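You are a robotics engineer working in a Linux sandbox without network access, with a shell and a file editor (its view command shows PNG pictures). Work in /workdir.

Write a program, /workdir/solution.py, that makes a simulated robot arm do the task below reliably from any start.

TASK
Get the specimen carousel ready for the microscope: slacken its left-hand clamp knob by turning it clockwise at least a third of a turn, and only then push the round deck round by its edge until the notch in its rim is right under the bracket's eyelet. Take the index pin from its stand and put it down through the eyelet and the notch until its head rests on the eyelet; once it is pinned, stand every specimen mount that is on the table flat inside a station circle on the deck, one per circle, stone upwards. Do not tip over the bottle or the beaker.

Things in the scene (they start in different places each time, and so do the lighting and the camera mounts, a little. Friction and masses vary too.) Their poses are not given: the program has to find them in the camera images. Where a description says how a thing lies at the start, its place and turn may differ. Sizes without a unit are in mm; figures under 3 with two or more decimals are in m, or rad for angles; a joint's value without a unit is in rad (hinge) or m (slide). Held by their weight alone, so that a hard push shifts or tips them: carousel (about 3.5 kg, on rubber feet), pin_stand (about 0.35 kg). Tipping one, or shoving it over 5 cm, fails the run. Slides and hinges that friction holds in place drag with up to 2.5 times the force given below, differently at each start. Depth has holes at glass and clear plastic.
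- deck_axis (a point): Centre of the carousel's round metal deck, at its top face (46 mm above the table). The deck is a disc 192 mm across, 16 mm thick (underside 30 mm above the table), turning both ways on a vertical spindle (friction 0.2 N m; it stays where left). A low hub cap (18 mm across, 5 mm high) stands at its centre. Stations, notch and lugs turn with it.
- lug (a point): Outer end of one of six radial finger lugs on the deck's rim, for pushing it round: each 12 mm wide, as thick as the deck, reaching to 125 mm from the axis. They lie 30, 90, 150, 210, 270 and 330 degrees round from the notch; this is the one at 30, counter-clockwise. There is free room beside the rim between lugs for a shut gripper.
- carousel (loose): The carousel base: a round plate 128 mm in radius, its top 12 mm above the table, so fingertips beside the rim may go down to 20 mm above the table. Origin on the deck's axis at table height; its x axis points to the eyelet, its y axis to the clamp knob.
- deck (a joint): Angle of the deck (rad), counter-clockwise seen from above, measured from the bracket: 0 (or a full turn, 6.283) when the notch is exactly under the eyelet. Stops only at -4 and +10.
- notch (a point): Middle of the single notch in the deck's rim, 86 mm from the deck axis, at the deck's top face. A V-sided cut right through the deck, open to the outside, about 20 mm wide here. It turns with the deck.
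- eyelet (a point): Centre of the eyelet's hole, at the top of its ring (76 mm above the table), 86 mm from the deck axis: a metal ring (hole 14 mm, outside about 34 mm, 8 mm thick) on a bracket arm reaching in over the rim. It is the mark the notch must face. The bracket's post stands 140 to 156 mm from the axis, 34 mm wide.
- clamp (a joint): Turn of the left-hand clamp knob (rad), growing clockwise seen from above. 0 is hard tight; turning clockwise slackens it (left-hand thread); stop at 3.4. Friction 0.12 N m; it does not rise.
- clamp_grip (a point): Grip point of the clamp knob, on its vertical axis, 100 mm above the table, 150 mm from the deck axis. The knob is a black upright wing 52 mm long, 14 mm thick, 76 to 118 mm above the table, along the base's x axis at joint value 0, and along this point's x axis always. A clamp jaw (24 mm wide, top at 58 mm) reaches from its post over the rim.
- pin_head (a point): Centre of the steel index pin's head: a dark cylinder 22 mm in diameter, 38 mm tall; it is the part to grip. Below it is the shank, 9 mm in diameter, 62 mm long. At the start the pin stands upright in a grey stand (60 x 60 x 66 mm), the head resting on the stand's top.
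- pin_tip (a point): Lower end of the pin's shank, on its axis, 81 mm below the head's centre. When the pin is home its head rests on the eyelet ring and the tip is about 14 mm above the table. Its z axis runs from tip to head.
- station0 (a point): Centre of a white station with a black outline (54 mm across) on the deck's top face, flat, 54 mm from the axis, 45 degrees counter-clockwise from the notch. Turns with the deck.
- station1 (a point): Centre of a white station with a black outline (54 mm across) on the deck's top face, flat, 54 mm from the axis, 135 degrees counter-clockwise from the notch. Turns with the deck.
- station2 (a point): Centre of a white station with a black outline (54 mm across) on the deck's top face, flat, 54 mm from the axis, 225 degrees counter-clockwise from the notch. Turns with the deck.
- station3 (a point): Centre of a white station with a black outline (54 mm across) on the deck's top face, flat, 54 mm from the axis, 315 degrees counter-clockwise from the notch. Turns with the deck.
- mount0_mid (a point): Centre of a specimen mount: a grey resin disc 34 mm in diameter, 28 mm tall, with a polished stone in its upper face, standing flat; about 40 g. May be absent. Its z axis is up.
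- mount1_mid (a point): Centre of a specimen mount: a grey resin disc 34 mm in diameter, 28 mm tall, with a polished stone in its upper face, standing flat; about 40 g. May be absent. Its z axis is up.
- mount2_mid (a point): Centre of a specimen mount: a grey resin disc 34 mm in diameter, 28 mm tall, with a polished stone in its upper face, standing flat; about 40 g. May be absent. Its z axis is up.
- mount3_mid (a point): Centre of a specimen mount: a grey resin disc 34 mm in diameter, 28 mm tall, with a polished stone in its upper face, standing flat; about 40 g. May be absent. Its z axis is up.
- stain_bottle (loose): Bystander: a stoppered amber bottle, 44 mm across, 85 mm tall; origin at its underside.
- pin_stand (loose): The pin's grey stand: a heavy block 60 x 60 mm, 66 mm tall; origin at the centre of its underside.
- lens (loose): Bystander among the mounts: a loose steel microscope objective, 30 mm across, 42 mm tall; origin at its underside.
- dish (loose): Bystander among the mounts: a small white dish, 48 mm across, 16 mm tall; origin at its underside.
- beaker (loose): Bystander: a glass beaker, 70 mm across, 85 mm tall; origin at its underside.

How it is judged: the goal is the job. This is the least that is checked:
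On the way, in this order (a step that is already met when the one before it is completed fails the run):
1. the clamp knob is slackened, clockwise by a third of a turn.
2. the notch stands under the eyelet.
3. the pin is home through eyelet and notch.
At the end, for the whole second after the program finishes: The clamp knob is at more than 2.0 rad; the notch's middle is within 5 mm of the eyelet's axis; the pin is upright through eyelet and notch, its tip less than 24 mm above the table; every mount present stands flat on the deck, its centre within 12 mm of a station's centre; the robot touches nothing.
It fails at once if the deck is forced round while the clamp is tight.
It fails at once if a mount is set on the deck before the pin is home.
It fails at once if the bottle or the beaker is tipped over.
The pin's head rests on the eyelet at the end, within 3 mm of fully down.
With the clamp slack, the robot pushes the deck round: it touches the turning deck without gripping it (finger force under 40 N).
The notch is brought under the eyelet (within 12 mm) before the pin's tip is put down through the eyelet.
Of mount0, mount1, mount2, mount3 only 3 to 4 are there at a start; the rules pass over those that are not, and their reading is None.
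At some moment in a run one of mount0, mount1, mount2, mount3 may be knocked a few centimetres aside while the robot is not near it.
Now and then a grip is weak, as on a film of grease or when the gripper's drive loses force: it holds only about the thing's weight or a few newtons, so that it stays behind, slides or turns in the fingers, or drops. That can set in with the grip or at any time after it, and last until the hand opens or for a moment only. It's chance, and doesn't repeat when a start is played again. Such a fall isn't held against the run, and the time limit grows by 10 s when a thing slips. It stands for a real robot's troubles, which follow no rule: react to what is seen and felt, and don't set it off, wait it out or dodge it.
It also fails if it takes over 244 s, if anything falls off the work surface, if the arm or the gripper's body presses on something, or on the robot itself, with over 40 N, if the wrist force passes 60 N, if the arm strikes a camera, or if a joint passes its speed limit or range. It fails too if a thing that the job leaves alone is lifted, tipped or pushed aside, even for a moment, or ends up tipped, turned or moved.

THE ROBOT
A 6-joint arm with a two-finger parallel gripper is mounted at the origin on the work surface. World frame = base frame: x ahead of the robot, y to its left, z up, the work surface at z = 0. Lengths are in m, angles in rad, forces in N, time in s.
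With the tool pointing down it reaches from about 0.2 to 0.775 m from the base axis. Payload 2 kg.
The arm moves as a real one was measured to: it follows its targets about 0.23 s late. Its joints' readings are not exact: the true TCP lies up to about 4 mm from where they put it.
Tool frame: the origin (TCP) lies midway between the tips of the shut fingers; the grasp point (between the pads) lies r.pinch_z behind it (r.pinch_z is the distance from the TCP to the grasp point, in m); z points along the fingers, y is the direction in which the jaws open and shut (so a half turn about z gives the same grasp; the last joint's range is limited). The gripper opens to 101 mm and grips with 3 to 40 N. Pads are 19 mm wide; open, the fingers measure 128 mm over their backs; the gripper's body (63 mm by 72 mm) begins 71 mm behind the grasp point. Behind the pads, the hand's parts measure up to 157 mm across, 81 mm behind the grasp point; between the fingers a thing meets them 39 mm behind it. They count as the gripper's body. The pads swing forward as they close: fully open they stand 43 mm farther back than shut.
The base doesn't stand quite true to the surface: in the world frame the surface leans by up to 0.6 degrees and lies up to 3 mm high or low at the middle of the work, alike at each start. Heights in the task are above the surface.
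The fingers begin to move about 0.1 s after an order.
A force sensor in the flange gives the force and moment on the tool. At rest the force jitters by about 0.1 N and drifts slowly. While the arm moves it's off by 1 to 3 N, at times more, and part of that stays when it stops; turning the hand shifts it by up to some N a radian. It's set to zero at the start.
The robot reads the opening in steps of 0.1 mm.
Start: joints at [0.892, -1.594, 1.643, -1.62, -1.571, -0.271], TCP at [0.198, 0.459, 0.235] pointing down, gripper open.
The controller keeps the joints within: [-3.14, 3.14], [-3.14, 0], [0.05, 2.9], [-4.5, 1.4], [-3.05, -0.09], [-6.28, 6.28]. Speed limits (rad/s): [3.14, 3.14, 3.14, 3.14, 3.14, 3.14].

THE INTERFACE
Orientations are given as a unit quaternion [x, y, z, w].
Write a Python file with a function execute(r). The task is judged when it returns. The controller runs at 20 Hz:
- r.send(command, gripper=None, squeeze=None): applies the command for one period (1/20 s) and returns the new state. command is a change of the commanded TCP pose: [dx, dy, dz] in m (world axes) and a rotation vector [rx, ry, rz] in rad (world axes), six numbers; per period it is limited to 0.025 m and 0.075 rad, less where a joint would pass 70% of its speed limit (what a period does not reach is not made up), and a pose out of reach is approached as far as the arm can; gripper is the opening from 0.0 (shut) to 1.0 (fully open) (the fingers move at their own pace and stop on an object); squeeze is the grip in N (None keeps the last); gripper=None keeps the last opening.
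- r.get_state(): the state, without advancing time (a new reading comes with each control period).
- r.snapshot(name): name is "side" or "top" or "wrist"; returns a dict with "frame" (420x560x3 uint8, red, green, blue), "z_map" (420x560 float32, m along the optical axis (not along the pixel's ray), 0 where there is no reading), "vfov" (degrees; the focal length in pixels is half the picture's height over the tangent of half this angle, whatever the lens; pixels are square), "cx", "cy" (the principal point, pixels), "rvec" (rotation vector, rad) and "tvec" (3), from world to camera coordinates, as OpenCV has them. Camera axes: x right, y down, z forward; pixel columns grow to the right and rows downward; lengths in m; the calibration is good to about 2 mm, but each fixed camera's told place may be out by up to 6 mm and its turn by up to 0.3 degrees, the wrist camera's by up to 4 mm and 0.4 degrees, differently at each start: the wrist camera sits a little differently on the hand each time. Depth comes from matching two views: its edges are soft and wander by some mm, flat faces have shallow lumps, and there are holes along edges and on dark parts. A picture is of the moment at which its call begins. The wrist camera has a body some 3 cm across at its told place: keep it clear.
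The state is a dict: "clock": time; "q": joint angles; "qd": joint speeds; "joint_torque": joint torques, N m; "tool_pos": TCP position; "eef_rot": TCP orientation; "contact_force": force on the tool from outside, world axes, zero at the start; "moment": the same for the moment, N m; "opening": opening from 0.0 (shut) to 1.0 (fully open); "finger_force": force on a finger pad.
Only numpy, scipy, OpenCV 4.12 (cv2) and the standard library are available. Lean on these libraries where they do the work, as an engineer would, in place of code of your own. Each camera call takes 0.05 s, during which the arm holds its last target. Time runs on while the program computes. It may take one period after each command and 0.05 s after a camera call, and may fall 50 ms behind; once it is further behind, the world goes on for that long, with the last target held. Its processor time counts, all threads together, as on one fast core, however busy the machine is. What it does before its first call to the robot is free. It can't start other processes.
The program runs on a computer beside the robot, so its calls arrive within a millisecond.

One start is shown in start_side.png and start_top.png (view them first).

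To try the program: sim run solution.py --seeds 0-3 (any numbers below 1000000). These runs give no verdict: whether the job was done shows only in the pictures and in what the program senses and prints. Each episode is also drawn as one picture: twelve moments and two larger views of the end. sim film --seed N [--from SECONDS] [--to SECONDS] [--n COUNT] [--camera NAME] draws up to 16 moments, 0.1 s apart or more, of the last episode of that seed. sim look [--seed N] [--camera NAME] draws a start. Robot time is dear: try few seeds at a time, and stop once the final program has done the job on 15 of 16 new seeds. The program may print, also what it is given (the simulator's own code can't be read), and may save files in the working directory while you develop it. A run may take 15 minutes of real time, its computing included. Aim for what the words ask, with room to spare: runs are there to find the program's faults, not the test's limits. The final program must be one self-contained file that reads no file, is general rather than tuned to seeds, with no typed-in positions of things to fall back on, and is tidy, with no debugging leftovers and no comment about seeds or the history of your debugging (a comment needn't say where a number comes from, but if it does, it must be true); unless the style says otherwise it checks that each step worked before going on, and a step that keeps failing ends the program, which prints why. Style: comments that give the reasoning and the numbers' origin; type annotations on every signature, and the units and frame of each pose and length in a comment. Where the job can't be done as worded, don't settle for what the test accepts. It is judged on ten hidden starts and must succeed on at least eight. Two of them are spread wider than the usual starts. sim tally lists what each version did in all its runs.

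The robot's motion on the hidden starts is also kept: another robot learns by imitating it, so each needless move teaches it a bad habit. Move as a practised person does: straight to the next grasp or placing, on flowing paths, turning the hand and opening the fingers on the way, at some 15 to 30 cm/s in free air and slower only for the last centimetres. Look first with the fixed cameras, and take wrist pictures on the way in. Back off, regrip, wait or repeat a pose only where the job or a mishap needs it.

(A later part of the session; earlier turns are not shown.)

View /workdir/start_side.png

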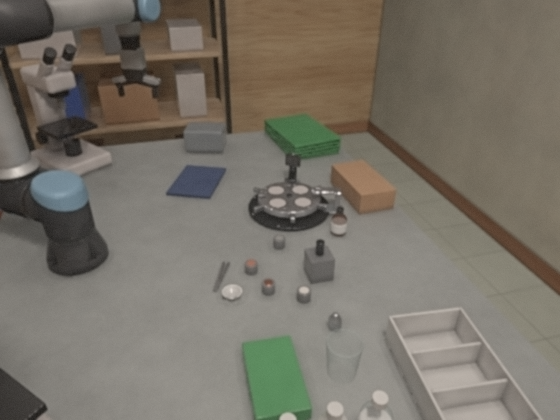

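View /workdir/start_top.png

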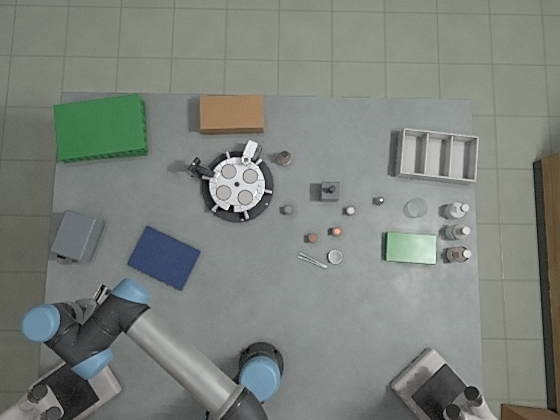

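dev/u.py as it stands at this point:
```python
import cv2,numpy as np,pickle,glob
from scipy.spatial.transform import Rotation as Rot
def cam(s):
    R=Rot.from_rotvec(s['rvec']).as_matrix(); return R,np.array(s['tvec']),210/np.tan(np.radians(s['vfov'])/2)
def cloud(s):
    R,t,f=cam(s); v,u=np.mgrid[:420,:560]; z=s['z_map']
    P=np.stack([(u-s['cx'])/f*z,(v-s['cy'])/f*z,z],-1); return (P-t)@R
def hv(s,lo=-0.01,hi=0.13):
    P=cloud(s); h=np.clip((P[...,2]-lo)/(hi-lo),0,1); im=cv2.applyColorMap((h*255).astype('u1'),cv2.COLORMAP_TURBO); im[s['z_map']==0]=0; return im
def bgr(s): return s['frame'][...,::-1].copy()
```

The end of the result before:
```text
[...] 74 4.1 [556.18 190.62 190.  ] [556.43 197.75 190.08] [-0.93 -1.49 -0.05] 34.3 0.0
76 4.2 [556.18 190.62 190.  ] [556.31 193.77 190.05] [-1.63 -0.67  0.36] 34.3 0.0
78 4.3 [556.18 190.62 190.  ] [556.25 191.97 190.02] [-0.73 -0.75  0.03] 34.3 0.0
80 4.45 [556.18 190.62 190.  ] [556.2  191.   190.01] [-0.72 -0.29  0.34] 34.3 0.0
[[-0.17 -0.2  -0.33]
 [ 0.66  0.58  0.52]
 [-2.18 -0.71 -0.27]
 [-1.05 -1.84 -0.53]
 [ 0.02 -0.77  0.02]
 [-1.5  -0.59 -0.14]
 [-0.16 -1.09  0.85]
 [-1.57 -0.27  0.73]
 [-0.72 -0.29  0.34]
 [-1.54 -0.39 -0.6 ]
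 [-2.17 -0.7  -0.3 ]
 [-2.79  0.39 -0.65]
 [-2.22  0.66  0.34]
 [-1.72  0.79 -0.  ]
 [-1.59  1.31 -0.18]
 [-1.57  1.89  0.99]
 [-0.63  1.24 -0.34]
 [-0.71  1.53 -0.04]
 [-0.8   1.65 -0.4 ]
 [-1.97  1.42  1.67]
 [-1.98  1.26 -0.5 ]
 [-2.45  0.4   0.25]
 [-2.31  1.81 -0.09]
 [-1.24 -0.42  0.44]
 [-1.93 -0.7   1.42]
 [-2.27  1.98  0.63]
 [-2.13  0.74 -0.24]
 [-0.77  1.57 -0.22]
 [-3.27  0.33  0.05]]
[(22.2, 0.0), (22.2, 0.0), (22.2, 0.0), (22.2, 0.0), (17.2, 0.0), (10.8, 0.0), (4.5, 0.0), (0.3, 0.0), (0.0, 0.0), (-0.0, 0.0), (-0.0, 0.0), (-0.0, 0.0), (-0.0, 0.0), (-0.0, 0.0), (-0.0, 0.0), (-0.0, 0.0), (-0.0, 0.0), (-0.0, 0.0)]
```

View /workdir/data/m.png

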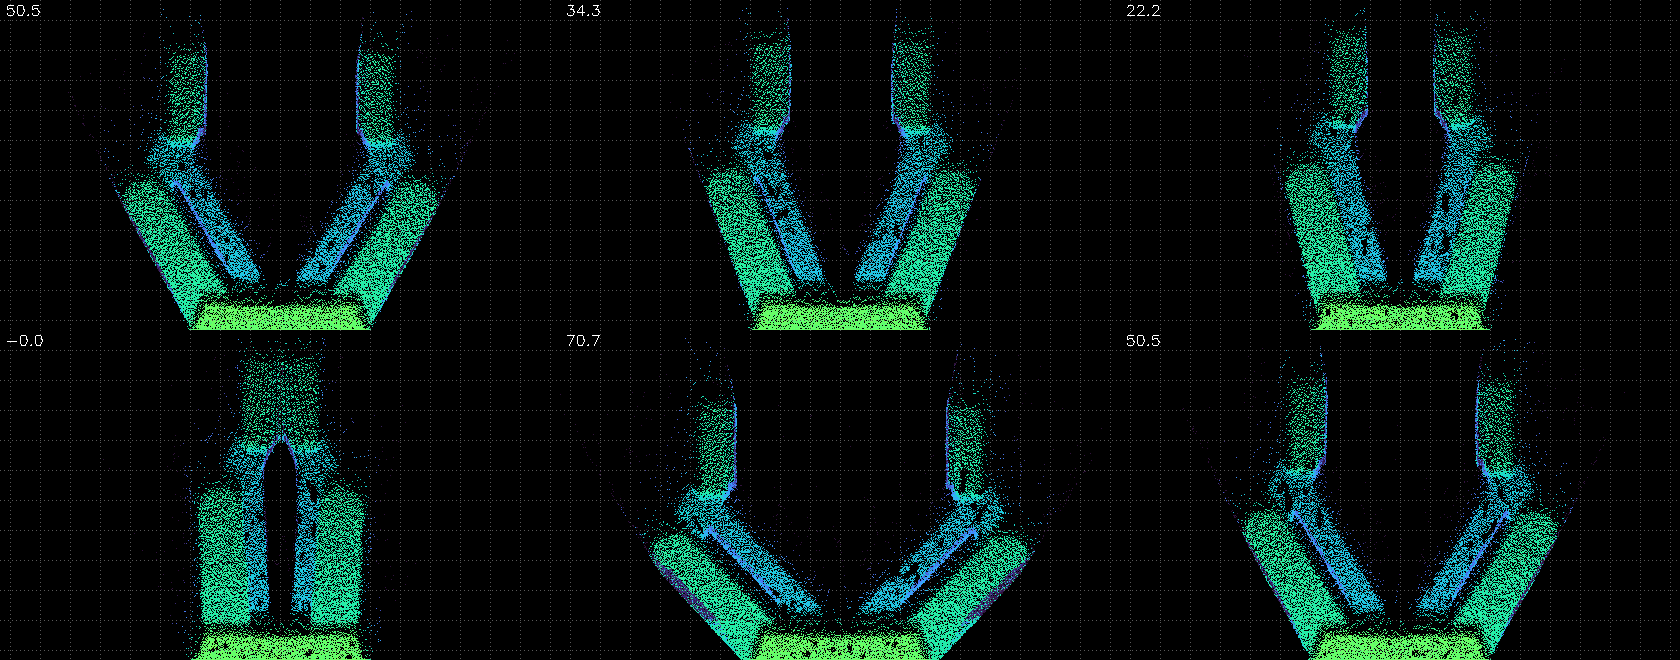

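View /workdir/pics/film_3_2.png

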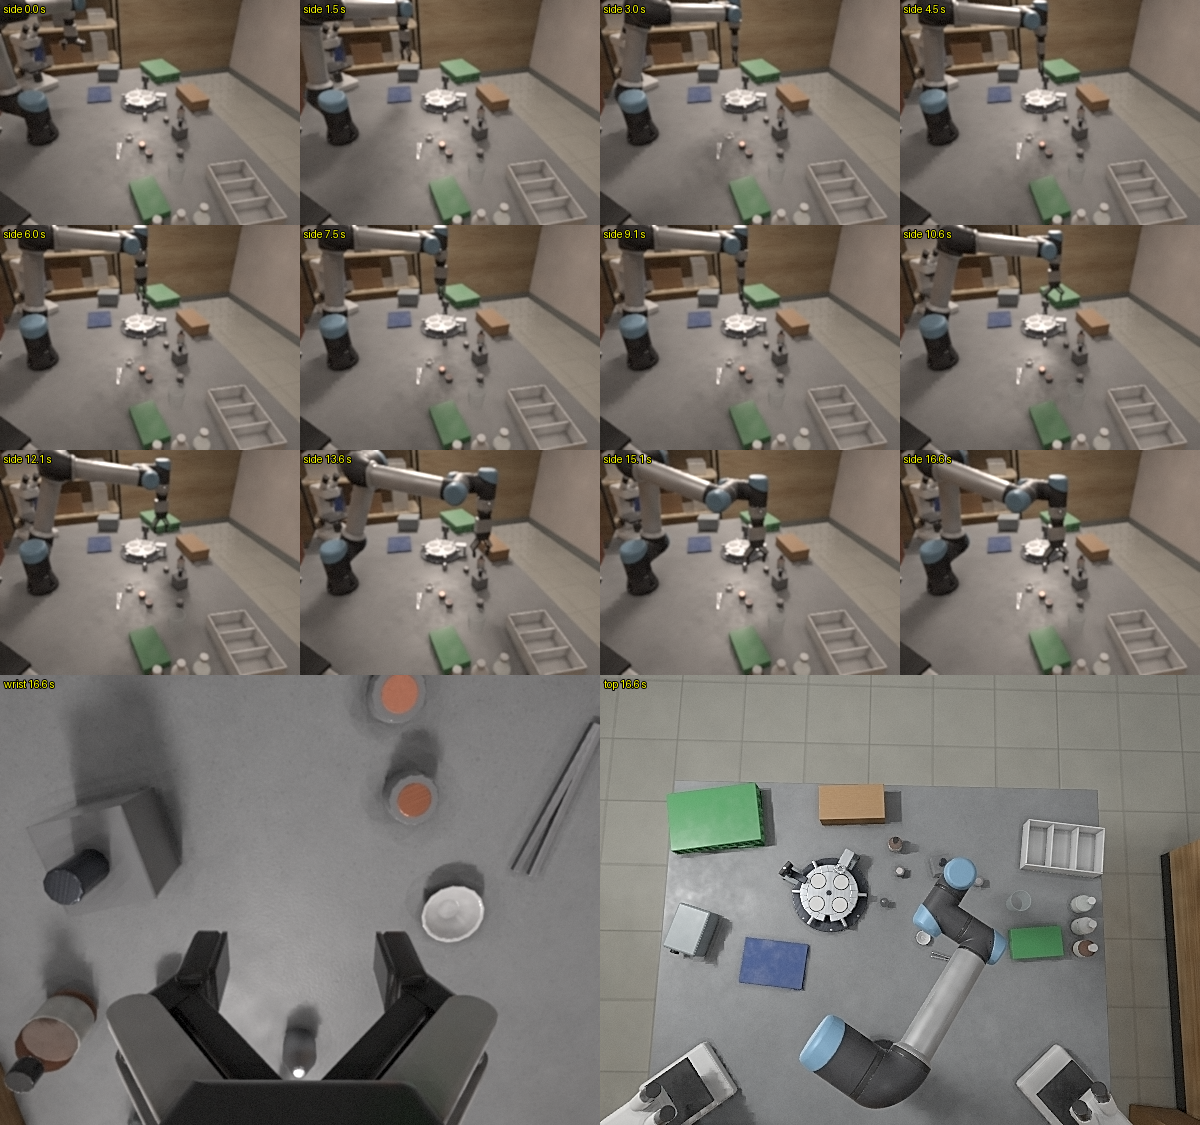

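```bash
cd /workdir; cat > dev/v3.py <<'E'
import sys; sys.path.insert(0,'dev')
from u import *
from scipy import ndimage as ni
np.set_printoptions(precision=1,suppress=True,linewidth=160)
S=[pickle.load(open(f,'rb')) for f in sorted(glob.glob('data/start_*'))]
z=lambda im:cv2.resize(im,None,fx=4,fy=4,interpolation=cv2.INTER_CUBIC)
rows=[]
for d in S[:4]:
    w=d['wrist']; b=np.clip(bgr(w)*1.6,0,255).astype('u1'); dz=cv2.applyColorMap((np.clip((w['z_map']-.11)/.07,0,1)*255).astype('u1'),cv2.COLORMAP_TURBO)
    rows.append(np.hstack([z(b[260:365,55:165]),z(b[260:365,395:505]),z(dz[260:365,55:165]),z(dz[260:365,395:505])]))
cv2.imwrite('data/m.png',np.vstack(rows))
ims=[]
for d in S:
    s=d['top']; P=cloud(s); ok=s['z_map']>0; m=ok&(abs(P[...,2])<.02)&(P[...,0]>.2)
    for tol in(.008,.006,.006):
        A=np.c_[P[m][:,:2],np.ones(m.sum())]; pl=np.linalg.lstsq(A,P[m][:,2],rcond=None)[0]; h=P[...,2]-P[...,:2]@pl[:2]-pl[2]; m=ok&(abs(h)<tol)&(P[...,0]>.2)
    hs=cv2.GaussianBlur((h*ok).astype('f4'),(0,0),1.2)/(cv2.GaussianBlur(ok.astype('f4'),(0,0),1.2)+1e-6)
    pk=(hs==ni.maximum_filter(hs,11))&(hs>.015)&(hs<.045)&(P[...,0]>.3)&(P[...,0]<.8)&(abs(P[...,1]+.15)<.4)
    out=[]
    for v,u in zip(*np.nonzero(pk)):
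        vv,uu=np.mgrid[-9:10,-9:10]; p=hs[v-9:v+10,u-9:u+10]; rr=np.hypot(vv,uu)
        if np.percentile(p[(rr>7.5)],60)>.008: continue
        w=np.clip(p-.01,0,1)*(rr<7); cv_,cu=(w*vv).sum()/w.sum(),(w*uu).sum()/w.sum(); rr=np.hypot(vv-cv_,uu-cu); p=(h*ok)[v-9:v+10,u-9:u+10]; o=ok[v-9:v+10,u-9:u+10]
        out.append([round(p[(rr>=a)&(rr<b)&o].mean()*1e3) for a,b in((0,2),(2,3.3),(3.3,4.5),(4.5,5.5),(7,9))])
    print(pl*1e3,out)
    im=cv2.applyColorMap((np.clip((hs+.005)/.05,0,1)*255).astype('u1'),cv2.COLORMAP_TURBO); im[~ok]=0
    ims.append(cv2.resize(im[120:290,150:450],None,fx=2,fy=2))
cv2.imwrite('data/m2.png',np.vstack([np.hstack(ims[i:i+3]) for i in range(0,12,3)]))
E
python3 dev/v3.py
```

View /workdir/data/m.png

View /workdir/data/m2.png

```text
[ 3.9  7.2 -4. ] [[45, 32, 22, 18, 12], [45, 35, 25, 17, 12], [30, 27, 22, 13, 1], [30, 27, 21, 10, 0], [26, 24, 21, 10, 0], [31, 30, 22, 12, 1], [38, 33, 20, 7, -1]]
[5.5 3.2 3.8] [[29, 30, 23, 11, 0], [29, 28, 23, 14, 1], [37, 30, 16, 6, -1], [25, 27, 21, 10, 0], [30, 30, 22, 13, 2]]
[ 5.4 -1.6 -1. ] [[32, 28, 21, 9, 0], [27, 27, 22, 11, 0], [29, 27, 24, 14, 0], [30, 29, 25, 13, 0], [36, 29, 14, 6, 1]]
[ 5.   1.9 -3.4] [[32, 31, 24, 15, 3], [29, 29, 21, 10, 0], [26, 24, 19, 8, 0], [24, 27, 23, 14, -1], [40, 32, 21, 10, -1]]
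[ 6.  -2.2  2.6] [[28, 27, 19, 10, 0], [29, 29, 25, 18, 1], [41, 36, 19, 8, 1], [27, 26, 21, 10, 0], [26, 27, 23, 14, 1]]
[ 3.1  2.1 -4. ] [[28, 26, 18, 10, 0], [39, 32, 18, 6, -1], [30, 31, 25, 14, 1], [25, 25, 19, 8, 0], [31, 30, 29, 25, 13]]
[ 9.   1.4 -0.2] [[41, 35, 22, 10, 2], [30, 31, 26, 15, 1], [29, 28, 26, 19, 1], [25, 24, 21, 12, -1], [26, 25, 19, 10, -2]]
[ 6.8  1.8 -3.2] [[36, 31, 17, 6, -1], [31, 26, 20, 9, 0], [29, 31, 25, 15, 1], [28, 27, 22, 13, 0]]
[ 3.5  5.7 -3.8] [[29, 28, 21, 8, -2], [28, 30, 26, 17, -1], [35, 29, 15, 3, -1], [27, 26, 23, 12, 0]]
[4.5 1.8 3.3] [[30, 31, 24, 14, 1], [29, 28, 22, 11, 0], [29, 29, 23, 13, 0], [37, 33, 21, 9, -1]]
[2.3 0.9 2.6] [[30, 29, 23, 15, 1], [37, 29, 18, 6, 1], [29, 30, 25, 17, 1], [26, 26, 22, 14, 0], [31, 30, 23, 15, 1]]
[ 8.1  5.3 -9. ] [[29, 27, 22, 16, -1], [28, 27, 23, 14, -1], [40, 32, 20, 7, -1], [28, 27, 21, 10, 0], [30, 29, 22, 12, 0]]
```

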